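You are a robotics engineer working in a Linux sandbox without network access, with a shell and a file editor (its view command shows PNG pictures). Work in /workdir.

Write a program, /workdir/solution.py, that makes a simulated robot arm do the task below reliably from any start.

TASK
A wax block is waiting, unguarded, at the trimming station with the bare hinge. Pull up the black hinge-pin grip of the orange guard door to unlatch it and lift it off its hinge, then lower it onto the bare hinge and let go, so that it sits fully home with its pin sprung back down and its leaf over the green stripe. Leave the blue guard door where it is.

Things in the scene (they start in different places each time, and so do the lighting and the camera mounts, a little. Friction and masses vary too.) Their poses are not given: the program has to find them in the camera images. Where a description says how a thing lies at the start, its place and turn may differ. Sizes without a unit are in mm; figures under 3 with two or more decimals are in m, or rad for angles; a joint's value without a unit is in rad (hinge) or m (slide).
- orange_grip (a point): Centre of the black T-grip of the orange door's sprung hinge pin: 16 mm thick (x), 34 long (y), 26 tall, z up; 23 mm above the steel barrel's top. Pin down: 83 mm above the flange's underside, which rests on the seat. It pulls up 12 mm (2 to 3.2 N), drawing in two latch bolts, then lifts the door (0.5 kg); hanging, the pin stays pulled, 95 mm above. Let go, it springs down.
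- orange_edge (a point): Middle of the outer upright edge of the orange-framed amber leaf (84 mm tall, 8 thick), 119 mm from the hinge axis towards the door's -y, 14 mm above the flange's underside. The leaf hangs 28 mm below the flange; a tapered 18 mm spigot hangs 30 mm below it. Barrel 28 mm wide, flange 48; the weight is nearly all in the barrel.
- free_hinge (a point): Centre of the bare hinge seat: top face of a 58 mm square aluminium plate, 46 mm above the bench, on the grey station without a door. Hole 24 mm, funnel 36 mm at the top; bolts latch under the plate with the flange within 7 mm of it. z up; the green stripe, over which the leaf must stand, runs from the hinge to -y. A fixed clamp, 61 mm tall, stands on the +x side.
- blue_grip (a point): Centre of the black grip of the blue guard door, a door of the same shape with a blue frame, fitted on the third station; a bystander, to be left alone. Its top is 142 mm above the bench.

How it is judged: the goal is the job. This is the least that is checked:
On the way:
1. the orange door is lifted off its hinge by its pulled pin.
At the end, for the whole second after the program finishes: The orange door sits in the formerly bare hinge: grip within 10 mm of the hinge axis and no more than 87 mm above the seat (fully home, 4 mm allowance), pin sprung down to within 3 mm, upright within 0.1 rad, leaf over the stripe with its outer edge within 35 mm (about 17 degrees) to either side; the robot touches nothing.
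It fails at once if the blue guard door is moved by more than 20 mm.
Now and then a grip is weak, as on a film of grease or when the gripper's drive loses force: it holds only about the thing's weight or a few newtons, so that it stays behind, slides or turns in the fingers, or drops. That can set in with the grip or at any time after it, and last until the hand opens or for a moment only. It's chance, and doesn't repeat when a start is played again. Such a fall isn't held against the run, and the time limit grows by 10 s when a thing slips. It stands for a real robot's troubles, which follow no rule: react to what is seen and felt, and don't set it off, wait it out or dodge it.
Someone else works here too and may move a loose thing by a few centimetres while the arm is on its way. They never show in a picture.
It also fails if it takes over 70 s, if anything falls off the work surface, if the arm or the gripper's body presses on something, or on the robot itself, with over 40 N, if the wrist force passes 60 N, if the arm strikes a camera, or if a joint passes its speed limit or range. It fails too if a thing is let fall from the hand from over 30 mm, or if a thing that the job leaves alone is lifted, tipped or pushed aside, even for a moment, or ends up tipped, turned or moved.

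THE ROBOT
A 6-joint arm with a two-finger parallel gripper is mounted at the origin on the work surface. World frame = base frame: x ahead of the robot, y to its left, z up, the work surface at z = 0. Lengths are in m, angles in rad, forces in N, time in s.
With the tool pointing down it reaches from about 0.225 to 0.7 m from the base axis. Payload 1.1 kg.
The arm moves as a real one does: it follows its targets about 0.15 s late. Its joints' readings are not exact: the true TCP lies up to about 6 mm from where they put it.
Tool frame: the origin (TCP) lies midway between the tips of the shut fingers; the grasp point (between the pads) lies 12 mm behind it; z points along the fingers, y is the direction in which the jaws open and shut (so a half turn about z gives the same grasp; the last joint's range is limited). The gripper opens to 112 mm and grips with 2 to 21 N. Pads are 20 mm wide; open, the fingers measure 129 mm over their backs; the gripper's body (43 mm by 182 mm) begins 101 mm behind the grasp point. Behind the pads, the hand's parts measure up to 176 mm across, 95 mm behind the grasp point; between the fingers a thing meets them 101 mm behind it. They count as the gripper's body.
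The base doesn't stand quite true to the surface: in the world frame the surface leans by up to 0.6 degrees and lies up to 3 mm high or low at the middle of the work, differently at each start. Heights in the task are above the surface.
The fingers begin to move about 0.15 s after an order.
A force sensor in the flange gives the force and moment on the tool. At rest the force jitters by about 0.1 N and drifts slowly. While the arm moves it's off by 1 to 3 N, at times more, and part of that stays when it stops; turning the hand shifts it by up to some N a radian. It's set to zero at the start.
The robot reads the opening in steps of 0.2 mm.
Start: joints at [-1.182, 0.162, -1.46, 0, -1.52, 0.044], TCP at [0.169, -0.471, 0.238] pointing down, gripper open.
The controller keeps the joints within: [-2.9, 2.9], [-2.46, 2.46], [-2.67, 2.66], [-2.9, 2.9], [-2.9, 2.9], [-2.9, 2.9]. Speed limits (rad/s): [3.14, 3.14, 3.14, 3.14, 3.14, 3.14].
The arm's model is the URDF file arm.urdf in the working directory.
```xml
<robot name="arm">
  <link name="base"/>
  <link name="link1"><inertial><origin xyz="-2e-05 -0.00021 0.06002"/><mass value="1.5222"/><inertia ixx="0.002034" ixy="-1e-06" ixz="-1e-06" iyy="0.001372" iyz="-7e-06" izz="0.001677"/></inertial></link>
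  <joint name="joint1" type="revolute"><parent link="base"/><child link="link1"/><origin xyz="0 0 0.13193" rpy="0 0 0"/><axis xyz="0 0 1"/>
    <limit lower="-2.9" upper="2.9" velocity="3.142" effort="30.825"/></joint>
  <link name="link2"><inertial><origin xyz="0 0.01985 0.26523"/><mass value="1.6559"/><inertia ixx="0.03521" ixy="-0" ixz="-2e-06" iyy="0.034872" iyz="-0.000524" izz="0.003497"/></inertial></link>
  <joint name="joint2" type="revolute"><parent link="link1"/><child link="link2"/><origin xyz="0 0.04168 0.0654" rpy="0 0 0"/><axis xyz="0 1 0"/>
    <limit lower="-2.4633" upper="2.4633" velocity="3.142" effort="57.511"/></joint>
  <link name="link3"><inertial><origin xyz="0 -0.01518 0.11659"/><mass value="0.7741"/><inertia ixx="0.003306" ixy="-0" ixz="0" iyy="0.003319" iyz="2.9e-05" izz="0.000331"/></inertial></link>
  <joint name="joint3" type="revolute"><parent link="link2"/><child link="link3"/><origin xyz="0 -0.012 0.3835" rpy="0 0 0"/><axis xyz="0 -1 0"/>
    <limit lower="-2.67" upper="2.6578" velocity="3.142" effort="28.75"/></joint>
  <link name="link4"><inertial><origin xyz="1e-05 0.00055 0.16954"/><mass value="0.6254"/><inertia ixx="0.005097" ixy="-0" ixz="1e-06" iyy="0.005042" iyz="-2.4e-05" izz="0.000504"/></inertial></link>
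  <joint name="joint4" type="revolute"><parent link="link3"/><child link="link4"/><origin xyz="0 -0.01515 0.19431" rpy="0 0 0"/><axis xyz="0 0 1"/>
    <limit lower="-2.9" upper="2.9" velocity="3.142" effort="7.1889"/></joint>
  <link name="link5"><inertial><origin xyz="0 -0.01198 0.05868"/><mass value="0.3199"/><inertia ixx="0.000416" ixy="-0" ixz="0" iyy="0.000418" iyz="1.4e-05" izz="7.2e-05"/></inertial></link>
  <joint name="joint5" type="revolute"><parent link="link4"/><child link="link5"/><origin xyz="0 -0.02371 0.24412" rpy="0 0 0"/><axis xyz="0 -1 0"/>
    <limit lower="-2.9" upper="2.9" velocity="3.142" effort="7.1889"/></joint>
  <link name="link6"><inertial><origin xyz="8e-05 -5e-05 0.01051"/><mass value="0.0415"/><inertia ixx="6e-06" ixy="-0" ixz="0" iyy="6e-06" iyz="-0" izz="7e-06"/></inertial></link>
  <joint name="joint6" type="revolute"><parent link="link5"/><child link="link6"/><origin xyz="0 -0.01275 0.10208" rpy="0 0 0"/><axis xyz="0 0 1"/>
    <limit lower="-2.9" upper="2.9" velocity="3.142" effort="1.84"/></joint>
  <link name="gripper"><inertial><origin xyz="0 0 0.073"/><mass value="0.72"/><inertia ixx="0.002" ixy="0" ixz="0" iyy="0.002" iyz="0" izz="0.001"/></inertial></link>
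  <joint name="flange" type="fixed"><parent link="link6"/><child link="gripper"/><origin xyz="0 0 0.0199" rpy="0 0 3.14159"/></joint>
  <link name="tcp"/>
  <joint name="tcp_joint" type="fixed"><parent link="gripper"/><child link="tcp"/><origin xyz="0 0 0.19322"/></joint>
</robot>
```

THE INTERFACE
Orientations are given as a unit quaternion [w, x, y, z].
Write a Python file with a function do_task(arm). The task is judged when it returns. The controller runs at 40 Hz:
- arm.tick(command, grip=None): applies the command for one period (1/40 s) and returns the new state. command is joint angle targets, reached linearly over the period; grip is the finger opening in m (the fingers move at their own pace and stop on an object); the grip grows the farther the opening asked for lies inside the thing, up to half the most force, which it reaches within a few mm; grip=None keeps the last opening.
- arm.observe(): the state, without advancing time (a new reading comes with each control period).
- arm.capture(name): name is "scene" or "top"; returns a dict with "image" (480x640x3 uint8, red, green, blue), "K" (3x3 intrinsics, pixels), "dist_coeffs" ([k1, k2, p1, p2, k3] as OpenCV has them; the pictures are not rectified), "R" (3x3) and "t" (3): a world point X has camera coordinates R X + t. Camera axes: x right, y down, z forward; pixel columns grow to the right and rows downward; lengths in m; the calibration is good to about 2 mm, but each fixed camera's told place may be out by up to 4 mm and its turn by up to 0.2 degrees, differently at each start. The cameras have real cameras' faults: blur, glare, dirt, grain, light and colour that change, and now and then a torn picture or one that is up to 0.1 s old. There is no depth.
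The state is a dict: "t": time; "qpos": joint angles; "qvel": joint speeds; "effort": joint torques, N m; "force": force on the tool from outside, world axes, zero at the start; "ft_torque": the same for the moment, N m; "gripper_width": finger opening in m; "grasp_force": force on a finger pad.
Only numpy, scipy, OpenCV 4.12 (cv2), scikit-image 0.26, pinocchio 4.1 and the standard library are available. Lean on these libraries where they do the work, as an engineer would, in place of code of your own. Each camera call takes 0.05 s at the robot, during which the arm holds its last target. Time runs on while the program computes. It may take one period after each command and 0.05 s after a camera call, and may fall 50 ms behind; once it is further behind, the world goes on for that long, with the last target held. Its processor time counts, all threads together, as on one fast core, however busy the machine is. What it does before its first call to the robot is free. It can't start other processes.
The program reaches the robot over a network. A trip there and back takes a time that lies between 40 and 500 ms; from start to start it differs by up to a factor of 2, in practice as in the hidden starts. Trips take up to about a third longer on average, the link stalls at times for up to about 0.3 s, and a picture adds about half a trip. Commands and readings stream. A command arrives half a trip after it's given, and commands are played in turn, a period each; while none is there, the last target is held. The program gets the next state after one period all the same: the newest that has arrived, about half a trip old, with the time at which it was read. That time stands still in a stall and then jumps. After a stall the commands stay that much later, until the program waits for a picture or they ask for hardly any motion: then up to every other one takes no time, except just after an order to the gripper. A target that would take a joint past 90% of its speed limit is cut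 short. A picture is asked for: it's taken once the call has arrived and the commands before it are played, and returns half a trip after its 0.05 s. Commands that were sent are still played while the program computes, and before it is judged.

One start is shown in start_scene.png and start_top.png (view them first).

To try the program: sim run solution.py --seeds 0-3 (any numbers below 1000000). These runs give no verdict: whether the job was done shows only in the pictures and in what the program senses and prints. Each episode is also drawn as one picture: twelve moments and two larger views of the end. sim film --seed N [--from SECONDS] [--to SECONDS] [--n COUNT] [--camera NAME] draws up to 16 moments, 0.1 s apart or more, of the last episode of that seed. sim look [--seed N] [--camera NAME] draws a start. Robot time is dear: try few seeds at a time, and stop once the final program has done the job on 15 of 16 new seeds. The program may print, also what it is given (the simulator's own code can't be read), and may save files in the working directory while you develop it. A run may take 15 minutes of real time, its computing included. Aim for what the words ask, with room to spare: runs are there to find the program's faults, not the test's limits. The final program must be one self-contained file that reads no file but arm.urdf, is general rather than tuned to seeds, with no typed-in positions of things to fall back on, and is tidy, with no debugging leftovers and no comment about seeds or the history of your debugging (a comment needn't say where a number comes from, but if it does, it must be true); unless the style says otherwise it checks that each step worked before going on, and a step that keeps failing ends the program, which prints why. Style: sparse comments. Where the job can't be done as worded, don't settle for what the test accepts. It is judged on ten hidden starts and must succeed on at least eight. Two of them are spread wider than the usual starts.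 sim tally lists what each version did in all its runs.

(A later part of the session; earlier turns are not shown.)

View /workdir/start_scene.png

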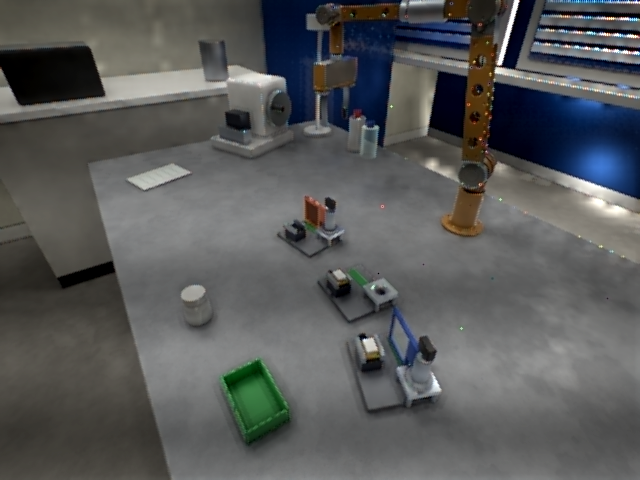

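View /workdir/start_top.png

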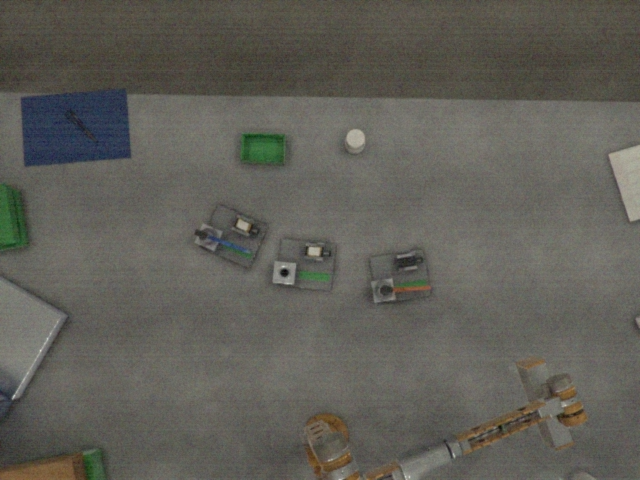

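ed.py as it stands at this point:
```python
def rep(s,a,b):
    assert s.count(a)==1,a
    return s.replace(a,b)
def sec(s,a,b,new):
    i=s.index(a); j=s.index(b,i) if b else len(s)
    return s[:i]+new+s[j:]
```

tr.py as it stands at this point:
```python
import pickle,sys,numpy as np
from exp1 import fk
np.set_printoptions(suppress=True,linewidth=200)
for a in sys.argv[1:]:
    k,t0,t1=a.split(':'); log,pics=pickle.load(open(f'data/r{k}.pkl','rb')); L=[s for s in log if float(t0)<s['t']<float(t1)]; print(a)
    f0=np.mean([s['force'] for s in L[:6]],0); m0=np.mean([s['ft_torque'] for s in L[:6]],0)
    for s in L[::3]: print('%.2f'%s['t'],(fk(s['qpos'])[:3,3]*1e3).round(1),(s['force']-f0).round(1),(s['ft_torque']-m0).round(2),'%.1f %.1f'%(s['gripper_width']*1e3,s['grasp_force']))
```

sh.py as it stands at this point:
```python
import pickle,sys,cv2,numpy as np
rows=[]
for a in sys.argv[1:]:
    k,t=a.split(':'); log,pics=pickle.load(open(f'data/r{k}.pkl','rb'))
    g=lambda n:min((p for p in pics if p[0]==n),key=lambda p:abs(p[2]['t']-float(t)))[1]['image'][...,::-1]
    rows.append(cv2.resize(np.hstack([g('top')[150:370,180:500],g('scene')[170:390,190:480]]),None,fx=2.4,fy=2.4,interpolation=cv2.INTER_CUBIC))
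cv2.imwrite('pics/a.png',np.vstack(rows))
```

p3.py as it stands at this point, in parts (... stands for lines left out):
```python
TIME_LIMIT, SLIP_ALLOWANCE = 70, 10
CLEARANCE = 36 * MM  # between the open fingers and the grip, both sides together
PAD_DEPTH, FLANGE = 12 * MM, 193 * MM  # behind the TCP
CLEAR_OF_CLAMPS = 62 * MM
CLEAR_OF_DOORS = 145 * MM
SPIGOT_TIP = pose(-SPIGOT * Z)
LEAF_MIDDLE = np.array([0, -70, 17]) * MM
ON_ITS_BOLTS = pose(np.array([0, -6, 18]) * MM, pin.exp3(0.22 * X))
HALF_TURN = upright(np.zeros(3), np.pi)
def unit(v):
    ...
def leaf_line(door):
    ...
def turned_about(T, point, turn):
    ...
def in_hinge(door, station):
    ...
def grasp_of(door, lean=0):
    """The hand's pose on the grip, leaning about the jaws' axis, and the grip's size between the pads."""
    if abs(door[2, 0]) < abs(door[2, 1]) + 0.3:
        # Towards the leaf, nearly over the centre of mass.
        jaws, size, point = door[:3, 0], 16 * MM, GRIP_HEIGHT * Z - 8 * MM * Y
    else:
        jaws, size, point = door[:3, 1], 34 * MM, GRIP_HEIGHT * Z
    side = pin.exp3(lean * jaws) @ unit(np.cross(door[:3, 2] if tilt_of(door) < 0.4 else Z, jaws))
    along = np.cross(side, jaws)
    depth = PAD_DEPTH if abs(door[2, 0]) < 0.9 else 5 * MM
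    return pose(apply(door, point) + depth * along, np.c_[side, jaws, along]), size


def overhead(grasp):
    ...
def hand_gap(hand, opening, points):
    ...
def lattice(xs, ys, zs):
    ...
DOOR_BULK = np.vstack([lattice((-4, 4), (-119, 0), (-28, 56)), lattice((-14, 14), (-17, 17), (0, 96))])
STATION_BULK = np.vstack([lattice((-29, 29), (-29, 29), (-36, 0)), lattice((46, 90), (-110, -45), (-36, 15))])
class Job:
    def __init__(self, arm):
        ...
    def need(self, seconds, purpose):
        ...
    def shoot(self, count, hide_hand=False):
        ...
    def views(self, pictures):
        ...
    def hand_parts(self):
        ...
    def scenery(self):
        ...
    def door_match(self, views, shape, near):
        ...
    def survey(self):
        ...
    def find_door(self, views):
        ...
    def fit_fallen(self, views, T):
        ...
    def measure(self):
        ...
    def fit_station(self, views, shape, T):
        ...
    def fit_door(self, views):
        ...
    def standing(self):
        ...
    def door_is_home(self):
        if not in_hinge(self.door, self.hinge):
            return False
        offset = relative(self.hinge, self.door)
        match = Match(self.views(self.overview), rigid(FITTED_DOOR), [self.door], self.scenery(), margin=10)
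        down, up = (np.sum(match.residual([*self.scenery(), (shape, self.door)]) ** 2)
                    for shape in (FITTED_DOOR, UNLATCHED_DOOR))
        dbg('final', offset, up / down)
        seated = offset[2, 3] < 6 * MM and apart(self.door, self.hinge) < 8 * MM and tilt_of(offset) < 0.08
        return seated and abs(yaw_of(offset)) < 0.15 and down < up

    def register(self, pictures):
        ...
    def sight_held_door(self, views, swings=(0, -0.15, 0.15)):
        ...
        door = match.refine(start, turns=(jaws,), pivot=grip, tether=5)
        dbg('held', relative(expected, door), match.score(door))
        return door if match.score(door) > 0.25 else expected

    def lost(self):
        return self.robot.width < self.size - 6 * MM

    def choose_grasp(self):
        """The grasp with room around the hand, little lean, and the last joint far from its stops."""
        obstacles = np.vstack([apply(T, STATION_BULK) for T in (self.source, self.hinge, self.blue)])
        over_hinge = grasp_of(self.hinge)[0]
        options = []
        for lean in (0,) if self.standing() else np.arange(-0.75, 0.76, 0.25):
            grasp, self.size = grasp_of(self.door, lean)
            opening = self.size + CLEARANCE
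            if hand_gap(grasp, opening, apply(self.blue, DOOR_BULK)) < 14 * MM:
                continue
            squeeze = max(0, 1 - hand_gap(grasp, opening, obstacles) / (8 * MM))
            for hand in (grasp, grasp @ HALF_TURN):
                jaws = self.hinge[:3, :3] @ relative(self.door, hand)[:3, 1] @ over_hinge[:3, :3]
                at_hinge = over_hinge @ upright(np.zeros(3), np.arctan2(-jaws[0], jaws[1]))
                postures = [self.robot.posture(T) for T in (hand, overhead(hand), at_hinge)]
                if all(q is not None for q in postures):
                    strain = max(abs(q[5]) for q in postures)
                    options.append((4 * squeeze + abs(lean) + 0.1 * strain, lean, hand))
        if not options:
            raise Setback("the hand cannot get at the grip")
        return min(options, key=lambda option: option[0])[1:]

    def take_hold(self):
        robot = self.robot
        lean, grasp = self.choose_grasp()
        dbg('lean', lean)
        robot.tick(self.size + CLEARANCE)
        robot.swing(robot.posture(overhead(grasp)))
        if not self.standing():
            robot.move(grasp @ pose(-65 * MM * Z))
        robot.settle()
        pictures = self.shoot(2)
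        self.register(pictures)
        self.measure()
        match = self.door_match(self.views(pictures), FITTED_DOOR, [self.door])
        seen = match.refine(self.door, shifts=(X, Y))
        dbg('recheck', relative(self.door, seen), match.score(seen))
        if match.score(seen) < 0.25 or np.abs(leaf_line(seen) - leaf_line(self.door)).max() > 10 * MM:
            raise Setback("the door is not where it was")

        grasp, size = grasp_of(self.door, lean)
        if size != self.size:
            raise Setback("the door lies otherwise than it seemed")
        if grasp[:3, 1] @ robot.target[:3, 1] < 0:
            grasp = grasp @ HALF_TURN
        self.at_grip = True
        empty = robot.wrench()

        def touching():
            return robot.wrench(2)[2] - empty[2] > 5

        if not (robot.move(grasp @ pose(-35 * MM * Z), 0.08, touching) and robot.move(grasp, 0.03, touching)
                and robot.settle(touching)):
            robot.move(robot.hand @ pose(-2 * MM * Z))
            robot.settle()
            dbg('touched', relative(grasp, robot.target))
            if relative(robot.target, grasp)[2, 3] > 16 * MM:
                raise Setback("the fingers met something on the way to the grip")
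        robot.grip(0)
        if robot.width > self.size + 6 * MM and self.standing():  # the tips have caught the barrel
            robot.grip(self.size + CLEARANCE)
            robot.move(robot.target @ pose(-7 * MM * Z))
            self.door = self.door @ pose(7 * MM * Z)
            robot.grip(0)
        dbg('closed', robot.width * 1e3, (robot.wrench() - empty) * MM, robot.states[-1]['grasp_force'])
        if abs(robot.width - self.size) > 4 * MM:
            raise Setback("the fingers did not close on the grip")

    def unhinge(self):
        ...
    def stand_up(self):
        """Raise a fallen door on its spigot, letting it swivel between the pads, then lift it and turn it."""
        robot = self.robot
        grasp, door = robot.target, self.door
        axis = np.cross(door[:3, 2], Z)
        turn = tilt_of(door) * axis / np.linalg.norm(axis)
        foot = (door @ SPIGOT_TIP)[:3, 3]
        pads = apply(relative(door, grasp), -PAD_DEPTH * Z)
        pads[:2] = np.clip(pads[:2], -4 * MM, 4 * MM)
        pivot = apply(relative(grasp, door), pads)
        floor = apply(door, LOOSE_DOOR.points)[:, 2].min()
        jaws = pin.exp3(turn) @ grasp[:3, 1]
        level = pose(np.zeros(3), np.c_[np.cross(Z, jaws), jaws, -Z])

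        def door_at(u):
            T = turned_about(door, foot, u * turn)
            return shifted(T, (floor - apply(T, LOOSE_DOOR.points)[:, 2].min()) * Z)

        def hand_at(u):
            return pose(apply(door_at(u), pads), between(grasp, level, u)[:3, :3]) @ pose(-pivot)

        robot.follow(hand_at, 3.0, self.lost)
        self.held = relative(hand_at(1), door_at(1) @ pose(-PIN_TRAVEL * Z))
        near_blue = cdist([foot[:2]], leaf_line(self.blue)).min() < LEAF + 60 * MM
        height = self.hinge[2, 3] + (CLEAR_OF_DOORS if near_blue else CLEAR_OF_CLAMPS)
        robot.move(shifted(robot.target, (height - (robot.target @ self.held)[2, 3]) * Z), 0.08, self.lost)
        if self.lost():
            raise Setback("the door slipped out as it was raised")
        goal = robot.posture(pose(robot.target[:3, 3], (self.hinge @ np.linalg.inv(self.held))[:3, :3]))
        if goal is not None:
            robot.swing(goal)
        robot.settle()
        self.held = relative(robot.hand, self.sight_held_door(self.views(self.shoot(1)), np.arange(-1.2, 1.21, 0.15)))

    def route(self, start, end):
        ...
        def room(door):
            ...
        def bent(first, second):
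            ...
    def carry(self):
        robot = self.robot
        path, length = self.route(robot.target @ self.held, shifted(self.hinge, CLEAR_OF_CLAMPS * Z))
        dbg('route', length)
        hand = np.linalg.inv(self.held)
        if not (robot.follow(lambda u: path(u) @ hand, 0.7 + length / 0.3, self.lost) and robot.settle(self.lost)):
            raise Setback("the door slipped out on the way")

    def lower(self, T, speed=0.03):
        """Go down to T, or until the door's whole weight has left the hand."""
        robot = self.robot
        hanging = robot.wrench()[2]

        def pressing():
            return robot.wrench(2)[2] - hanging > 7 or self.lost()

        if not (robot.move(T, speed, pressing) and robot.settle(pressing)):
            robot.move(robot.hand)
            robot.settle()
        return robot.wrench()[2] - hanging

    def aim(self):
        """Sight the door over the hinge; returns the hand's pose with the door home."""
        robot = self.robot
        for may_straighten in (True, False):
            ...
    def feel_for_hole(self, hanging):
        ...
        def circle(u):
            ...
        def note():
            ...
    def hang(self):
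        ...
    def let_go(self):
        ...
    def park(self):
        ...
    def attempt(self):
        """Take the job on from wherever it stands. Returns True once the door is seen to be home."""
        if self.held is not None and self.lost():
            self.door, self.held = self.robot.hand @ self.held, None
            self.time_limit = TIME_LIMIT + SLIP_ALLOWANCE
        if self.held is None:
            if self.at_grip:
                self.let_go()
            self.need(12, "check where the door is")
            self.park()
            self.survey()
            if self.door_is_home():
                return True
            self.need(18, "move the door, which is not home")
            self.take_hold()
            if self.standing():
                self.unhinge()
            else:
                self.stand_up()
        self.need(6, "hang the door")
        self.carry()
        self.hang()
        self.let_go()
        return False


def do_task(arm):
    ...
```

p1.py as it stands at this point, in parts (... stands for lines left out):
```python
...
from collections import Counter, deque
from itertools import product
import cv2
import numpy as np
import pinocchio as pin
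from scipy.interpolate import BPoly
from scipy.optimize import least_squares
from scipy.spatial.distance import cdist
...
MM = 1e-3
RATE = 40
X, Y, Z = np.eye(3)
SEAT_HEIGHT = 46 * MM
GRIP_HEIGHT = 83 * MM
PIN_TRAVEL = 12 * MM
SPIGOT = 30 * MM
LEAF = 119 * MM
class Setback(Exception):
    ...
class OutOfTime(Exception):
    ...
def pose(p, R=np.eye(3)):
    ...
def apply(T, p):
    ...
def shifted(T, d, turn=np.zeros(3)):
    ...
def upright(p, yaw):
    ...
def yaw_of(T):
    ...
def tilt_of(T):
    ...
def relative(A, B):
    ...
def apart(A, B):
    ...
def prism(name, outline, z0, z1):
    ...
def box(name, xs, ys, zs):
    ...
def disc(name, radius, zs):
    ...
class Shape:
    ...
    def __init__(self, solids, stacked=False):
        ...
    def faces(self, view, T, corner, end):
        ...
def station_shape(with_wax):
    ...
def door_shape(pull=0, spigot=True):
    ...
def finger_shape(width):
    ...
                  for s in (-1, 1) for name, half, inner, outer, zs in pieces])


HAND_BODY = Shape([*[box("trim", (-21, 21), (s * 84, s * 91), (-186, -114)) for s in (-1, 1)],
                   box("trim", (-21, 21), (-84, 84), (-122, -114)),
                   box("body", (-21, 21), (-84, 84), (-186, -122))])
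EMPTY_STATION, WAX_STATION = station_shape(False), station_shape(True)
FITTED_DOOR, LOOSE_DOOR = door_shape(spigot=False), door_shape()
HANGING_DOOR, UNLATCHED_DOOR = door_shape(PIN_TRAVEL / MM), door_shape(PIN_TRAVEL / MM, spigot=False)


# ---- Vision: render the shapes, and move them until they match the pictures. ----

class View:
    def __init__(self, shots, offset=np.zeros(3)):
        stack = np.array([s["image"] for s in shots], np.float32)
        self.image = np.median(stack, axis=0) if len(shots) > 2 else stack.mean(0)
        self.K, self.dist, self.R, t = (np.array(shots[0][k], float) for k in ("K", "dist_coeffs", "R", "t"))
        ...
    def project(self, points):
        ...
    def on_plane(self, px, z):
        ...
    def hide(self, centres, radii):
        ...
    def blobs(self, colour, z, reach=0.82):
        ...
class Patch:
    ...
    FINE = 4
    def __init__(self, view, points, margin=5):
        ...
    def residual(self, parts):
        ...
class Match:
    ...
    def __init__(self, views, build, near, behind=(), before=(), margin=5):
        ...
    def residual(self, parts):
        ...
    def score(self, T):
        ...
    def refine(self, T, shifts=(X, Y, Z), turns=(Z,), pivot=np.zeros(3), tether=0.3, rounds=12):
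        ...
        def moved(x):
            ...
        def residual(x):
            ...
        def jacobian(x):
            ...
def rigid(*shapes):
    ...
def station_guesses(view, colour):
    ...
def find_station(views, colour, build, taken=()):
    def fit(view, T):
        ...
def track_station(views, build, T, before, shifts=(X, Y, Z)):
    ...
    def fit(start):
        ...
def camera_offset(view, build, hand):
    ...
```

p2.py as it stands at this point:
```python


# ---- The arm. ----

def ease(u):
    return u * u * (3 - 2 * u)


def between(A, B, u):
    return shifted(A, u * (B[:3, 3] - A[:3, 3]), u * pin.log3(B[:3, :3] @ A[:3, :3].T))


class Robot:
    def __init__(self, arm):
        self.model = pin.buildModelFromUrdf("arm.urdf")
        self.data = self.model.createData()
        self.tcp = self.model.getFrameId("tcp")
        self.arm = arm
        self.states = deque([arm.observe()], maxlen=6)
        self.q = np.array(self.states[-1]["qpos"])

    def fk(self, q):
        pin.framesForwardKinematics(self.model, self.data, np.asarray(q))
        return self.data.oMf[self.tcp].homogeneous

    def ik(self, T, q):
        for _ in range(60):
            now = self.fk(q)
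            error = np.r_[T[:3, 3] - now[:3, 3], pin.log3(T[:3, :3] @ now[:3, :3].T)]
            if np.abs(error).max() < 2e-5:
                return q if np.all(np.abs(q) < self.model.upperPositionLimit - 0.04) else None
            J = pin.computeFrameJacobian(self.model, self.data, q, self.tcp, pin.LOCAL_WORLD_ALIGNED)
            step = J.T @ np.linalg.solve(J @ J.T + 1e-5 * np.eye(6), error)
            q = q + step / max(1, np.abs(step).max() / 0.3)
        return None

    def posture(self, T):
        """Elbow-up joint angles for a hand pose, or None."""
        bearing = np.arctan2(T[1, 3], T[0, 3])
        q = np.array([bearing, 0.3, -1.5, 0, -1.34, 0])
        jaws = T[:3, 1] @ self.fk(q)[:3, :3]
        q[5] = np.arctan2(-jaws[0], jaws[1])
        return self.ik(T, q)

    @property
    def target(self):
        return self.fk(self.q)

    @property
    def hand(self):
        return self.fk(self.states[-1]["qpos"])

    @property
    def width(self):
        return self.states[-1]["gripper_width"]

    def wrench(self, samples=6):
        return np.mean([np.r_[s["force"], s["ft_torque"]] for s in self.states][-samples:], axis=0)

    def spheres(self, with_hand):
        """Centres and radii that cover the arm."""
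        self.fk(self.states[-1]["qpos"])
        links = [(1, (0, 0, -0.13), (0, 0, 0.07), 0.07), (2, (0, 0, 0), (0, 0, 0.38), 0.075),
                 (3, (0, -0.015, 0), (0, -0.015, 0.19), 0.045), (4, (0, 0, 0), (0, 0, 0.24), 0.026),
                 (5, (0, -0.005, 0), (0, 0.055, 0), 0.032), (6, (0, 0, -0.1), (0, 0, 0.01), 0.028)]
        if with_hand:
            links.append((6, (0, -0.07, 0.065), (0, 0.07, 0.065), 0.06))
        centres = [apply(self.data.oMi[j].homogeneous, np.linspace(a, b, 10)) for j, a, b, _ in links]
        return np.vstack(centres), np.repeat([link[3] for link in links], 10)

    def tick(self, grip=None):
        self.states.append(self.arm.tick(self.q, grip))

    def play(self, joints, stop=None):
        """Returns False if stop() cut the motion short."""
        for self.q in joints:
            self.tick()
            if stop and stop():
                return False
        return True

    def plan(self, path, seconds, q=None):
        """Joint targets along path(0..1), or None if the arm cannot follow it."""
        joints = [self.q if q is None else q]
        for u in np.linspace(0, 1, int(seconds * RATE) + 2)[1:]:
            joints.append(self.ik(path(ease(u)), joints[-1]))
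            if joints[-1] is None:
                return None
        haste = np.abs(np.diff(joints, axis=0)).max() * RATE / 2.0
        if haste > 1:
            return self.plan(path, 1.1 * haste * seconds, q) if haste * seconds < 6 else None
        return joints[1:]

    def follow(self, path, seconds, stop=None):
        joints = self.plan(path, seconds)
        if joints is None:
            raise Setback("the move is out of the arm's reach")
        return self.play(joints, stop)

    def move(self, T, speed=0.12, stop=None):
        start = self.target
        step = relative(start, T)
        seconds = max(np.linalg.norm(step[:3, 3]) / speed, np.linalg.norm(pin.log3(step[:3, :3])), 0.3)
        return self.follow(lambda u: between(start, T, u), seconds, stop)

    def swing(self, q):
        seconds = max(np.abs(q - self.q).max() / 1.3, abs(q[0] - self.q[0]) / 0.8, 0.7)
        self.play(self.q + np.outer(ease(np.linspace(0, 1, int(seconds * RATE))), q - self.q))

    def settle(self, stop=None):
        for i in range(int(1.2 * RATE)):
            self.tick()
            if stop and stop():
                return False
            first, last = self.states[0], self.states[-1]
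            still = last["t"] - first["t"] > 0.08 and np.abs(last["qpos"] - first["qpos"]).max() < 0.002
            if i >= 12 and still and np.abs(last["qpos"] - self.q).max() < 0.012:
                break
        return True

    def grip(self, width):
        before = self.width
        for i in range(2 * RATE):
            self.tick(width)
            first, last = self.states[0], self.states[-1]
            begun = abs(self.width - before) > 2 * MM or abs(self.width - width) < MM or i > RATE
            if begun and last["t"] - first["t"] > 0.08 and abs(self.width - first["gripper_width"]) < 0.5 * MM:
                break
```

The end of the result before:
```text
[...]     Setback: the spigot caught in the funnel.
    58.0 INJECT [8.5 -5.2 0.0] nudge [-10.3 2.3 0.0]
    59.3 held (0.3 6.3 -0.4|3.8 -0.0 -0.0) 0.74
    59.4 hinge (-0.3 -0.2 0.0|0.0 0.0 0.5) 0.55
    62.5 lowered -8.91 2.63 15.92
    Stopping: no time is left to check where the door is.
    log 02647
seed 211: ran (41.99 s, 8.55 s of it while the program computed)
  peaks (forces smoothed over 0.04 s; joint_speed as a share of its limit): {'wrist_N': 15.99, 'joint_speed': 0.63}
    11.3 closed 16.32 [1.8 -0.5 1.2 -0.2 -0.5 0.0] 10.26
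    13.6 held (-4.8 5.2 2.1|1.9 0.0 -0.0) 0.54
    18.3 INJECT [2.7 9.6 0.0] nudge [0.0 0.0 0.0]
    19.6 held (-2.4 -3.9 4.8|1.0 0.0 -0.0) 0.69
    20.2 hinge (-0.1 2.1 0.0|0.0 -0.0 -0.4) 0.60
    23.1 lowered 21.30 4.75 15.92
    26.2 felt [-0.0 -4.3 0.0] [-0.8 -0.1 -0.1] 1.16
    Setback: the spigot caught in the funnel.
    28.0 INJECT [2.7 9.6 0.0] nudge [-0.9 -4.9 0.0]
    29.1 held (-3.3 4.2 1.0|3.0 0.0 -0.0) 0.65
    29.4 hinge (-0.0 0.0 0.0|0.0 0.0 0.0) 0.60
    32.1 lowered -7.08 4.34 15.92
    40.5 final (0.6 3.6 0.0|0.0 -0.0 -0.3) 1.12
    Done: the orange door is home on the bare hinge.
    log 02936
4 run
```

```bash
cd /workdir; python3 - <<'E'
from ed import *
s=open('p3.py').read()
s=sec(s,'        match = Match(self.views(self.overview), rigid(FITTED_DOOR), [self.door], self.scenery(), margin=10)',"        dbg('final'",'''        match = Match(self.views(self.overview), rigid(GRIP_SPACE), [self.door], self.scenery(), margin=3)
        down, up = (np.sum(match.residual([*self.scenery(), (shape, self.door)]) ** 2)
                    for shape in (FITTED_DOOR, UNLATCHED_DOOR))
''')
s=rep(s,'and down < up','and 0.9 * down <= up')
s=rep(s,'''        """Go down to T, or until the door's whole weight has left the hand."""''','''        """Go down to T, or until the hand presses on the door; returns the load taken off the hand."""''')
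s=rep(s,'''        if not (robot.move(T, speed, pressing) and robot.settle(pressing)):
            robot.move(robot.hand)
            robot.settle()
        return robot.wrench()[2] - hanging''','''        arrived = robot.move(T, speed, pressing) and robot.settle(pressing)
        relief = robot.wrench(4)[2] - hanging
        if not arrived:
            robot.move(robot.hand)
            robot.settle()
        return relief''')
open('p3.py','w').write(s)
s=open('p1.py').read()
s=rep(s,'spigot=False)\n\n','spigot=False)\nGRIP_SPACE = Shape([box("grip", (-8, 8), (-17, 17), (68, 110))])\n\n')
open('p1.py','w').write(s)
E
cat > weak.py <<'E'

_un=Job.unhinge
def _u(self):
    if not hasattr(self,'_w'):
        self._w=1
        for _ in range(10): self.robot.tick(self.robot.width-0.0003)
    _un(self)
Job.unhinge=_u
E
cat p1.py p2.py p3.py dev.py > run.py; cat run.py drop.py > rund.py; cat run.py weak.py > runw.py
(sim run runw.py --seeds 209-209; sim run rund.py --seeds 2-2; sim run rund.py --seeds 212-215) > o1.txt; grep -vE "drawn|perched|offset|lean 0$|route|printed|seated\?| src |recheck|gap" o1.txt | cut -c1-210
```

```text
seed 209: ran (32.75 s, 7.09 s of it while the program computed)
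  peaks (forces smoothed over 0.04 s; joint_speed as a share of its limit): {'wrist_N': 6.68, 'joint_speed': 0.65}
    13.7 closed 15.92 [0.8 0.1 0.0 -0.0 -0.1 0.0] 10.46
    16.8 held (-1.2 3.6 2.6|3.0 -0.0 -0.0) 0.67
    21.2 held (-0.9 2.0 -0.1|1.6 -0.0 -0.0) 0.69
    21.4 hinge (3.7 0.4 0.0|0.0 -0.0 -3.3) 0.52
    24.2 lowered -9.22 2.46 15.92
    31.3 final (-0.1 -0.0 0.0|0.0 0.0 0.4) 1.15
    Done: the orange door is home on the bare hinge.
    log 00748
1 run
seed 2: ran (59.98 s, 14.1 s of it while the program computed)
  peaks (forces smoothed over 0.04 s; joint_speed as a share of its limit): {'wrist_N': 14.23, 'joint_speed': 0.41}
    12.1 closed 15.92 [0.5 -0.0 0.8 0.0 -0.1 0.0] 10.46
    14.5 held (-0.6 0.9 -1.2|1.3 0.0 -0.0) 0.41
    Setback: the door slipped out on the way.
    24.5 fallen (477.1 15.3 34.4|-29.0 92.3 38.9) (465.8 -12.8 11.1|-49.0 64.4 57.2) (465.6 -42.3 -4.7|-64.9 57.9 62.9) (550.1 44.4 19.8|8.8 -98.3 -1.9) 0.28 0.31 0.39 0.51
    25.4 lean 0.00
    34.4 touched (0.2 0.0 -5.3|-0.0 -0.0 0.3)
    35.3 closed 34.03 [0.2 0.4 -0.7 0.1 0.0 0.0] 10.47
    43.5 held (16.1 -0.3 4.2|0.0 -14.3 0.1) 0.63
    47.5 held (3.0 -0.9 2.6|0.0 -1.4 0.0) 0.63
    47.9 hinge (-0.4 -0.2 0.0|0.0 -0.0 -0.0) 0.71
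    50.8 lowered -7.51 5.71 33.83
    58.5 final (0.7 -0.1 0.0|0.0 -0.0 -2.8) 1.27
    Done: the orange door is home on the bare hinge.
    log 03668
1 run
seed 212: stopped at 32.02 s: the force at the wrist passed 60 N (32.02 s, 7.97 s of it while the program computed)
  peaks (forces smoothed over 0.04 s; joint_speed as a share of its limit): {'wrist_N': 60.92, 'joint_speed': 0.64}
    10.7 closed 16.12 [0.4 -0.2 0.3 -0.0 -0.1 0.0] 10.43
    13.2 held (-0.7 1.6 3.2|0.7 0.0 -0.0) 0.73
    Setback: the door slipped out on the way.
    23.2 fallen (377.9 -54.3 32.8|-73.4 36.3 100.8) (365.8 29.5 30.0|33.1 -55.6 66.3) (354.4 6.5 23.6|41.1 -50.9 86.0) (384.5 -58.9 21.3|-103.8 31.6 70.1) 0.30 0.26 0.26 0.45
    23.9 lean 0.00
    log 00021
seed 213: ran (66.21 s, 17.43 s of it while the program computed)
  peaks (forces smoothed over 0.04 s; joint_speed as a share of its limit): {'wrist_N': 9.14, 'joint_speed': 0.41}
    16.4 closed 15.92 [-0.4 -0.1 -0.1 -0.0 -0.0 -0.0] 10.46
    19.0 held (-0.0 -0.8 0.2|0.0 0.0 -0.0) 0.56
    Setback: the door slipped out on the way.
    29.5 fallen (451.6 334.5 20.9|-11.1 -98.4 -14.8) (463.4 327.6 18.5|-19.3 -97.0 -21.2) (400.5 345.4 10.7|0.9 82.3 0.5) (453.2 333.1 23.3|-10.9 -99.0 -17.3) 0.62 0.54 0.46 0.62
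    30.3 lean 0.00
    40.7 touched (0.3 -0.1 -4.8|-0.0 0.0 0.3)
    41.5 closed 34.63 [0.7 0.3 -0.9 0.0 -0.1 0.0] 10.26
    49.5 held (13.8 0.6 -6.1|0.0 -10.1 0.1) 0.79
    55.0 held (-0.2 1.2 1.9|-0.0 0.9 -0.0) 0.77
    55.3 hinge (1.0 0.5 0.0|0.0 -0.0 -0.1) 0.61
    58.1 lowered -9.33 2.07 33.83
    64.7 final (1.8 0.9 0.0|0.0 -0.0 -1.2) 1.23
    Done: the orange door is home on the bare hinge.
    log 04820
seed 214: ran (54.84 s, 10.87 s of it while the program computed)
  peaks (forces smoothed over 0.04 s; joint_speed as a share of its limit): {'wrist_N': 24.94, 'joint_speed': 0.63}
    11.4 closed 15.92 [0.6 -0.3 0.3 -0.0 -0.1 0.0] 10.47
    13.8 held (0.0 2.6 -0.8|3.4 0.0 -0.0) 0.57
    Setback: the door slipped out on the way.
    22.7 fallen (316.9 6.1 30.4|38.2 86.4 -30.1) (340.9 -86.0 22.8|-83.0 -75.0 -75.9) (282.0 16.2 22.5|18.1 97.8 -9.3) (341.2 -84.9 25.1|-83.8 -76.9 -74.9) 0.42 0.67 0.53 0.67
    23.4 lean 0.00
    31.8 touched (-0.1 0.1 -7.1|-0.1 0.0 -0.0)
    32.6 closed 34.23 [1.2 -0.3 -0.7 -0.1 -0.2 0.1] 10.43
    40.8 held (3.5 1.9 -5.4|0.0 -4.4 -0.0) 0.82
    44.0 held (-2.1 -0.1 -1.5|-0.0 0.8 0.0) 0.74
    44.2 hinge (0.4 -0.9 0.0|0.0 0.0 0.0) 0.75
    46.9 lowered -9.20 3.51 33.83
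    53.4 final (0.2 -0.1 0.0|0.0 -0.0 -1.0) 1.37
    Done: the orange door is home on the bare hinge.
    log 00928
seed 215: ran (58.58 s, 13.43 s of it while the program computed)
  peaks (forces smoothed over 0.04 s; joint_speed as a share of its limit): {'wrist_N': 20.42, 'joint_speed': 0.63}
    10.3 closed 15.92 [-0.1 0.3 0.3 -0.1 -0.0 0.0] 10.49
    12.7 held (-1.5 -0.0 1.6|1.4 -0.0 -0.0) 0.77
    Setback: the door slipped out on the way.
    23.9 fallen (405.0 96.3 23.4|17.9 -87.8 16.6) (367.8 79.3 15.3|41.1 -87.2 44.7) (346.6 17.6 26.9|-63.6 85.9 61.5) (346.5 17.8 27.9|-63.0 86.4 62.0) 0.34 0.36 0.55 0.55
    24.7 lean 0.00
    33.9 touched (0.1 -0.0 -8.5|0.1 -0.1 0.1)
    34.6 closed 34.03 [-0.1 0.6 0.4 0.1 0.1 -0.0] 10.48
    42.0 held (-12.1 -2.7 -8.0|-0.0 6.7 0.0) 0.78
    46.6 held (1.7 -2.2 -3.4|-0.0 1.3 0.0) 0.66
    46.9 hinge (0.0 -0.4 0.0|0.0 -0.0 -0.2) 0.53
    49.5 lowered -8.72 1.96 33.83
    57.1 final (1.4 1.3 0.0|0.0 -0.0 -1.2) 1.41
    Done: the orange door is home on the bare hinge.
    log 03528
4 run
```

```bash
cd /workdir; awk '/^seed 212: /,/log/' o1.txt | tail -9; python3 tr.py 00021:30.6:33; python3 sh.py 00021:20 00021:29; cp data/r00021.pkl data/d1
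```

View /workdir/pics/a.png

```text
    Setback: the door slipped out on the way.
    23.2 fallen (377.9 -54.3 32.8|-73.4 36.3 100.8) (365.8 29.5 30.0|33.1 -55.6 66.3) (354.4 6.5 23.6|41.1 -50.9 86.0) (384.5 -58.9 21.3|-103.8 31.6 70.1) 0.30 0.26 0.26 0.45
    23.9 src (454.6 -248.8 50.4|0.0 -0.0 -6.6) hinge (467.9 -33.6 46.4|0.0 0.0 10.7) door (384.5 -58.9 21.3|-103.7 31.6 70.1)
    23.9 lean 0.00
    29.4 offset top [-5.1 0.5 0.2]
    29.6 offset scene [3.8 -1.8 -2.2]
    30.3 src (453.4 -250.4 47.4|0.0 -0.0 -6.5) hinge (468.5 -34.5 44.8|0.0 0.0 10.3) door (381.1 -59.1 22.1|-103.9 33.2 71.0)
    30.4 recheck (0.1 0.3 -1.3|-0.9 -0.4 -0.2) 0.57
    log 00021
00021:30.6:33
30.62 [321.4  -3.4  63.6] [-0.2  0.1 -0.1] [-0. -0.  0.] 70.0 0.0
30.68 [321.4  -3.4  63.6] [ 0.1  0.1 -0. ] [ 0.  0. -0.] 70.0 0.0
30.77 [321.4  -3.4  63.6] [-0.1 -0.1  0.2] [-0.    0.01 -0.  ] 70.0 0.0
30.83 [321.9  -3.2  63.1] [ 0.  -0.1  0.7] [-0.  0. -0.] 70.0 0.0
30.92 [323.1  -2.2  59.5] [-0.4  0.3  0.5] [ 0.    0.   -0.02] 70.0 0.0
30.98 [324.3  -0.8  54.4] [-0.4  0.4  0.2] [-0.01 -0.03 -0.02] 70.0 0.0
31.07 [325.7   1.1  47.4] [-0.3  0.1 -0.4] [-0.   -0.01 -0.01] 70.0 0.0
31.13 [326.8   2.6  42.3] [-0.4  0.1 -0.7] [ 0.01 -0.01 -0.01] 70.0 0.0
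31.21 [327.5   4.   38.7] [-0.3 -0.1 -0.5] [ 0.02 -0.01 -0.02] 70.0 0.0
31.27 [328.1   5.   37.2] [-0.3  0.3  0.2] [ 0.   -0.01 -0.01] 70.0 0.0
31.35 [328.7   5.5  36. ] [-0.2  0.7  0.6] [ 0.01 -0.02 -0.01] 70.0 0.0
31.44 [329.5   5.   34.1] [-0.4  0.1  0.4] [ 0.   -0.02 -0.01] 70.0 0.0
31.52 [330.2   5.   32.1] [-0.5  0.4  0. ] [ 0.01 -0.01 -0.01] 70.0 0.0
31.58 [330.9   5.1  29.9] [-0.8  0.4 -0. ] [ 0.01 -0.02 -0.02] 70.0 0.0
31.66 [331.8   5.4  27.3] [-0.3  0.3  0.4] [-0.   -0.02 -0.01] 70.0 0.0
31.74 [332.9   5.8  24. ] [-0.7 -0.2  0.2] [-0.03 -0.01 -0.02] 70.0 0.0
31.82 [333.9   6.8  21. ] [-0.9  0.5  0.1] [-0.01 -0.   -0.02] 70.0 0.2
31.88 [334.2   6.8  20.4] [-11.5  -5.2  20.8] [-0.58  1.84  0.06] 70.0 10.2
```

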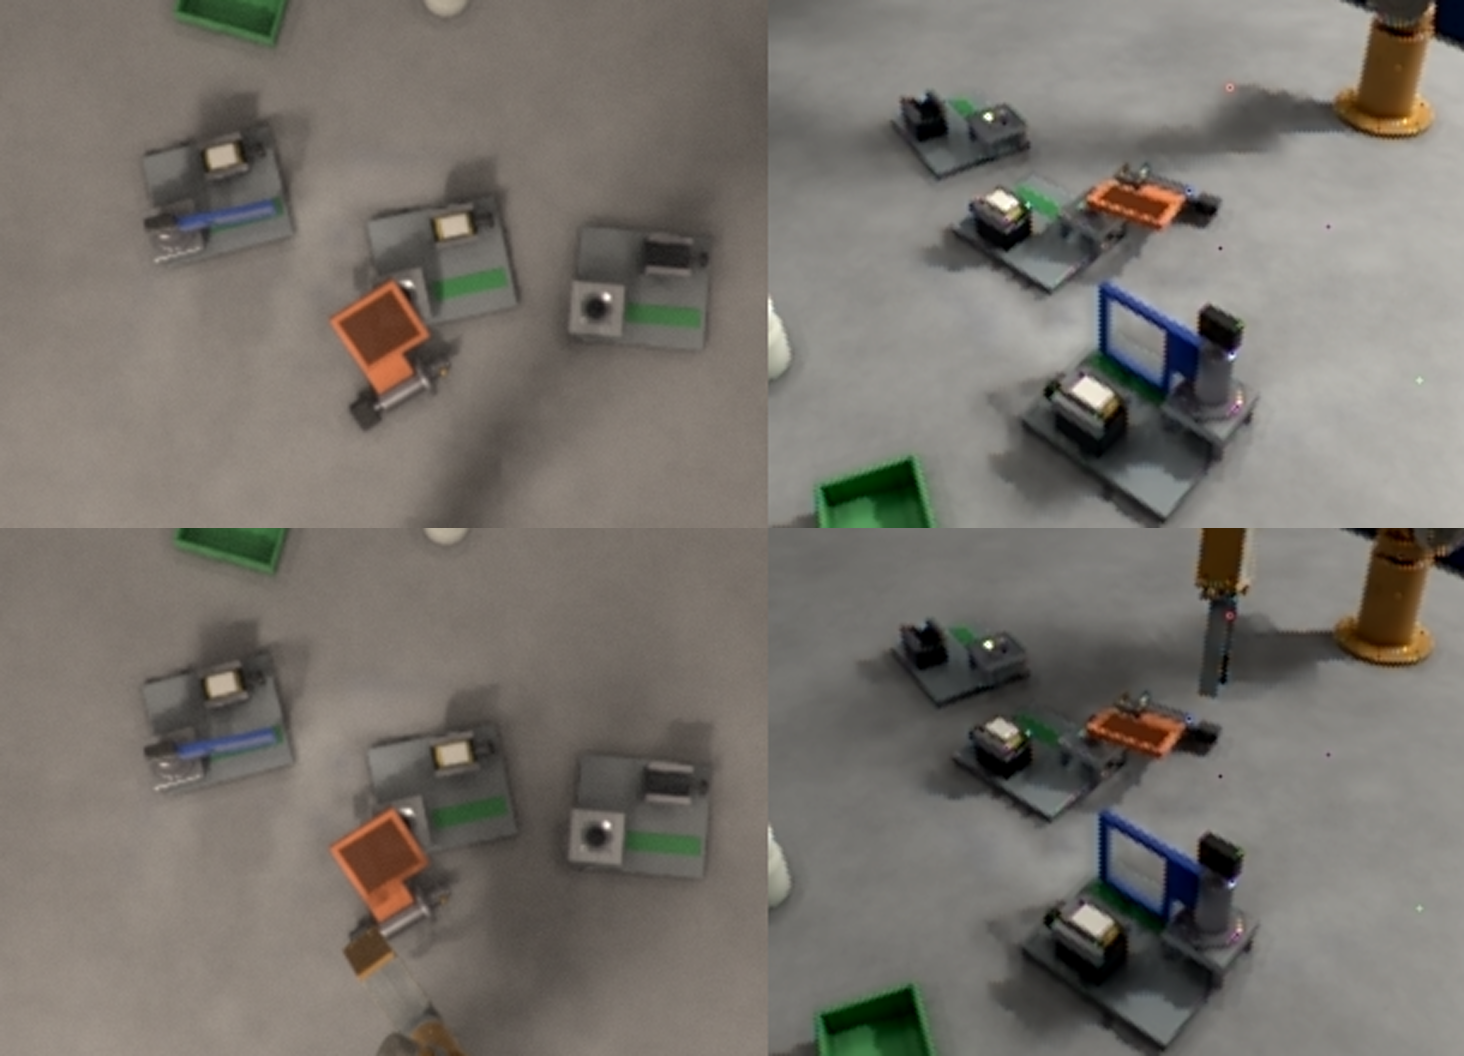

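```bash
cd /workdir; python3 - <<'E'
from ed import *
s=open('p2.py').read()
s=rep(s,'def plan(self, path, seconds, q=None):','def plan(self, path, seconds, pace):')
s=rep(s,'[self.q if q is None else q]','[self.q]')
s=rep(s,'path(ease(u)), joints','path(pace(u)), joints')
s=rep(s,'haste * seconds, q)','haste * seconds, pace)')
s=rep(s,'''def follow(self, path, seconds, stop=None):
        joints = self.plan(path, seconds)''','''def follow(self, path, seconds, stop=None, pace=ease):
        joints = self.plan(path, seconds, pace)''')
s=rep(s,'    def swing','''    def creep(self, T, speed, stop):
        """Move at a steady speed and come to rest; returns False if stop() cut it short."""
        start = self.target
        seconds = np.linalg.norm(T[:3, 3] - start[:3, 3]) / speed
        return self.follow(lambda u: between(start, T, u), seconds, stop, pace=lambda u: u) and self.settle(stop)

    def swing''')
open('p2.py','w').write(s)
s=open('p3.py').read()
s=rep(s,'''        jaws, size, point = door[:3, 1], 34 * MM, GRIP_HEIGHT * Z
''','''        # Somewhat levelled, to keep the lower finger off the bench.
        jaws, size, point = unit(door[:3, 1] - np.clip(door[2, 1], -0.15, 0.15) * Z), 34 * MM, GRIP_HEIGHT * Z
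''')
s=rep(s,'abs(door[2, 0]) < 0.9 else','tilt_of(door) < 1 else')
s=rep(s,'''    def choose_grasp(self):
''','''    def obstacles(self):
        return np.vstack([apply(T, STATION_BULK) for T in (self.source, self.hinge, self.blue)])

    def choose_grasp(self):
''')
s=rep(s,'        obstacles = np.vstack([apply(T, STATION_BULK) for T in (self.source, self.hinge, self.blue)])\n','')
s=rep(s,'opening, obstacles)','opening, self.obstacles())')
s=rep(s,'robot.move(grasp @ pose(-65 * MM * Z))','robot.move(grasp @ pose(85 * MM / grasp[2, 2] * Z))')
s=rep(s,'    def take_hold(self):\n','    def line_up(self):\n        """Hover over the grip and measure it against the hand; returns the grasp."""\n')
s=sec(s,'        if grasp[:3, 1] @ robot.target',"        robot.grip(0)\n        if robot.width >",'''        return grasp if grasp[:3, 1] @ robot.target[:3, 1] > 0 else grasp @ HALF_TURN

    def free_run(self, grasp):
        """The last pose on the way to the grasp at which the open fingers are sure to touch nothing."""
        opening = self.size + CLEARANCE
        tips = np.array(list(product((-10 * MM, 10 * MM), np.array([-1, 1]) * (opening / 2 + 8 * MM), (0,))))
        floor, obstacles = self.hinge[2, 3] - SEAT_HEIGHT + 20 * MM, self.obstacles()
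        for back in np.arange(64, -1, -2) * MM:
            hand = grasp @ pose(-back * Z)
            if apply(hand, tips)[:, 2].min() < floor or hand_gap(hand, opening, obstacles) < 7 * MM:
                break
        return hand

    def take_hold(self, grasp):
        robot = self.robot
        self.at_grip = True
        empty = robot.wrench()

        def touching():
            return robot.wrench(2)[2] - empty[2] > 5

        robot.move(grasp @ pose(-55 * MM * Z), 0.08)
        if not (robot.move(self.free_run(grasp), 0.04, touching) and robot.creep(grasp, 0.006, touching)):
            robot.move(robot.hand @ pose(-2 * MM * Z))
            robot.settle()
            dbg('touched', relative(grasp, robot.target))
            if relative(robot.target, grasp)[2, 3] > 16 * MM:
                raise Setback("the fingers met something on the way to the grip")
''')
s=rep(s,'            self.take_hold()','            self.take_hold(self.line_up())')
s=rep(s,'def lower(self, T, speed=0.03)','def lower(self, T)')
s=rep(s,'robot.move(T, speed, pressing) and robot.settle(pressing)','robot.creep(T, 0.02, pressing)')
s=rep(s,'''        grasp, door = robot.target, self.door
        axis = np.cross(door[:3, 2], Z)
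        turn = tilt_of(door) * axis / np.linalg.norm(axis)
''','''        grasp, resting = robot.target, robot.wrench()
        x, y, _ = relative(self.door, grasp)[:3, 1]
        squared_up = (np.arctan2(y, x) + np.pi / 4) % (np.pi / 2) - np.pi / 4
        door = self.door @ upright(np.zeros(3), squared_up)
        turn = tilt_of(door) * unit(np.cross(door[:3, 2], Z))
''')
s=rep(s,'jaws = pin.exp3(turn) @ grasp[:3, 1]','jaws = unit(pin.exp3(turn) @ grasp[:3, 1] * (1, 1, 0))')
s=rep(s,'robot.follow(hand_at, 3.0, self.lost)','robot.follow(hand_at, 3.0, lambda: self.lost() or np.linalg.norm((robot.wrench(2) - resting)[:3]) > 20)')
s=rep(s,'''        robot.move(shifted(robot.target, (height - (robot.target @ self.held)[2, 3]) * Z), 0.08, self.lost)
''','''        place = robot.target[:3, 3] + (height - (hand_at(1) @ self.held)[2, 3] + hand_at(1)[2, 3] - robot.target[2, 3]) * Z
        robot.move(pose(place, level[:3, :3]), 0.08, self.lost)
'''.replace('''        place = robot.target[:3, 3] + (height - (hand_at(1) @ self.held)[2, 3] + hand_at(1)[2, 3] - robot.target[2, 3]) * Z
        robot.move(pose(place, level[:3, :3]), 0.08, self.lost)
''','''        robot.move(shifted(level, np.r_[robot.target[:2, 3], height - (level @ self.held)[2, 3]]), 0.08, self.lost)
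'''))
open('p3.py','w').write(s)
E
sed -i 's/self.robot.width-0.0003/0.0163/' weak.py
cat p1.py p2.py p3.py dev.py > run.py; cat run.py drop.py > rund.py; cat run.py weak.py > runw.py
(sim run runw.py --seeds 209-209; sim run rund.py --seeds 212-212; sim run rund.py --seeds 216-218) > o1.txt; grep -vE "drawn|perched|offset|lean 0$|route|printed|seated\?| src |recheck|gap" o1.txt | cut -c1-210
```

```text
seed 209: ran (52.0 s, 9.27 s of it while the program computed)
  peaks (forces smoothed over 0.04 s; joint_speed as a share of its limit): {'wrist_N': 7.05, 'joint_speed': 0.63}
    12.6 closed 15.92 [0.9 0.3 0.9 -0.0 -0.1 0.0] 10.47
    15.5 held (0.2 3.0 -15.5|0.9 -0.0 -0.0) 0.59
    Setback: the grip does not hold the door.
    32.1 closed 15.92 [1.1 -0.2 0.6 -0.0 -0.2 -0.0] 10.47
    34.9 held (-0.2 4.1 2.5|2.4 -0.0 -0.0) 0.68
    39.4 held (-0.6 0.6 -0.8|0.5 -0.0 -0.0) 0.66
    39.5 hinge (3.1 -0.1 0.0|0.0 -0.0 -3.0) 0.52
    43.4 lowered -9.32 2.66 15.92
    50.5 final (-0.5 0.6 0.0|0.0 0.0 0.4) 0.97
    Done: the orange door is home on the bare hinge.
    log 00748
1 run
seed 212: ran (70.29 s, 17.96 s of it while the program computed)
  peaks (forces smoothed over 0.04 s; joint_speed as a share of its limit): {'wrist_N': 13.42, 'joint_speed': 0.63}
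    10.7 closed 16.12 [0.2 -0.2 0.3 -0.1 -0.1 0.0] 10.43
    13.3 held (-1.1 2.5 3.5|1.1 0.0 -0.0) 0.72
    Setback: the door slipped out on the way.
    23.4 fallen (404.7 -30.3 26.6|16.9 -101.3 26.4) (380.9 -43.9 30.6|34.1 -86.8 34.4) (354.0 -77.6 24.2|-48.9 88.8 35.7) (353.9 -77.4 22.9|-49.2 87.4 35.3) 0.28 0.29 0.51 0.51
    24.0 lean 0.00
    33.1 touched (0.2 0.0 -48.3|0.0 -0.0 0.3)
    Setback: the fingers met something on the way to the grip.
    41.2 fallen (405.5 -30.8 23.7|15.0 -103.3 27.9) (382.2 -45.2 26.2|31.3 -93.4 39.8) (354.9 -78.6 20.7|-49.1 85.3 35.0) (355.0 -78.1 22.8|-48.5 88.3 35.5) 0.28 0.28 0.50 0.51
    41.8 lean 0.00
    50.3 touched (0.4 -0.1 -48.3|0.0 -0.0 0.3)
    Setback: the fingers met something on the way to the grip.
    58.7 fallen (405.9 -30.9 22.0|14.3 -105.7 28.2) (381.4 -45.0 27.0|31.9 -90.0 36.8) (355.0 -78.5 18.1|-48.9 83.6 34.6) (354.9 -78.2 22.7|-49.4 88.5 35.2) 0.28 0.29 0.50 0.51
    59.2 lean 0.00
    68.1 touched (0.4 -0.1 -49.2|0.0 -0.0 0.3)
    Setback: the fingers met something on the way to the grip.
    Stopping: no time is left to check where the door is.
    log 00021
1 run
seed 216: ran (69.57 s, 20.7 s of it while the program computed)
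  peaks (forces smoothed over 0.04 s; joint_speed as a share of its limit): {'wrist_N': 8.88, 'joint_speed': 0.65}
    11.6 closed 16.12 [0.5 -0.3 0.4 -0.0 -0.0 0.0] 10.43
    13.8 held (-1.3 -0.8 -0.3|-0.0 -0.0 0.0) 0.52
    Setback: the door slipped out on the way.
    23.9 fallen (521.8 -24.1 51.3|-29.8 -55.6 -63.5) (476.0 28.3 47.0|26.1 68.0 -28.6) (477.9 26.8 19.5|34.4 94.4 -26.0) (477.7 26.6 26.9|37.4 93.9 -22.6) 0.31 0.36 0.52 0.50
    24.6 lean 0.00
    33.9 touched (1.0 -0.9 -57.6|0.1 0.2 -0.1)
    Setback: the fingers met something on the way to the grip.
    41.8 fallen (520.6 -13.6 32.6|-15.4 -54.3 -53.2) (485.7 20.3 20.6|34.9 92.3 -23.5) (487.4 20.8 55.8|25.2 66.8 -30.1) (485.8 20.3 18.8|34.9 93.6 -24.0) 0.32 0.48 0.38 0.49
    42.5 lean 0.00
    51.5 touched (0.8 -0.8 -58.6|0.1 0.1 -0.2)
    Setback: the fingers met something on the way to the grip.
    58.6 fallen (525.1 -24.5 41.0|-22.8 -55.1 -64.5) (481.0 23.8 18.9|34.8 94.6 -25.5) (493.8 17.4 35.0|20.1 48.8 -41.9) (481.4 23.8 22.9|36.3 93.8 -24.1) 0.32 0.52 0.31 0.52
    59.3 lean 0.00
    67.5 touched (0.3 -0.0 -53.9|-0.0 0.0 0.3)
    Setback: the fingers met something on the way to the grip.
    Stopping: no time is left to check where the door is.
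    log 01536
seed 217: ran (45.81 s, 10.19 s of it while the program computed)
  peaks (forces smoothed over 0.04 s; joint_speed as a share of its limit): {'wrist_N': 10.28, 'joint_speed': 0.47}
    12.8 closed 15.92 [0.6 0.5 0.5 0.0 -0.1 0.0] 10.49
    15.4 held (-1.0 -0.6 0.7|0.3 -0.0 -0.0) 0.80
    Setback: the door slipped out on the way.
    25.6 fallen (321.4 14.0 18.0|-11.1 80.1 22.5) (354.6 25.4 22.0|17.9 -96.3 8.1) (354.3 25.0 23.0|18.8 -95.3 7.4) (354.6 25.1 22.8|18.8 -96.3 7.7) 0.42 0.58 0.58 0.58
    26.6 lean 0.00
    37.1 closed 34.83 [-0.2 -0.2 -0.0 0.0 0.0 0.0] 10.50
    44.3 held (25.5 -1.6 -4.7|0.0 -16.3 0.0) 0.83
    Setback: the move is out of the arm's reach.
    Setback: the move is out of the arm's reach.
    Setback: the move is out of the arm's reach.
    Setback: the move is out of the arm's reach.
    Stopping: again and again, the move is out of the arm's reach.
    log 00669
seed 218: ran (58.27 s, 11.53 s of it while the program computed)
  peaks (forces smoothed over 0.04 s; joint_speed as a share of its limit): {'wrist_N': 6.12, 'joint_speed': 0.59}
    11.9 closed 15.92 [0.4 -0.8 1.4 -0.1 -0.1 0.0] 10.48
    14.6 held (-1.0 0.6 0.1|2.1 0.0 -0.0) 0.76
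    Setback: the door slipped out on the way.
    24.0 fallen (369.4 -163.3 -0.4|-63.8 58.5 62.9) (402.0 -86.7 22.2|-8.7 78.4 22.8) (456.8 -77.1 27.9|10.0 -91.1 -6.4) (455.9 -76.5 23.4|7.0 -98.3 -2.1) 0.44 0.43 0.56 0.64
    24.4 lean 0.00
    34.9 closed 35.22 [-0.3 0.1 5.5 -0.1 0.0 0.1] 11.43
    41.8 held (15.2 -1.3 -9.9|0.0 -8.2 0.0) 0.78
    45.2 held (-0.7 -1.6 -2.0|-0.0 0.2 -0.0) 0.79
    45.5 hinge (0.5 -1.1 0.0|0.0 0.0 0.5) 0.64
    49.3 lowered -8.17 6.53 33.83
    56.8 final (0.4 -1.2 0.0|0.0 -0.0 -1.9) 1.74
    Done: the orange door is home on the bare hinge.
    log 03276
3 run
```

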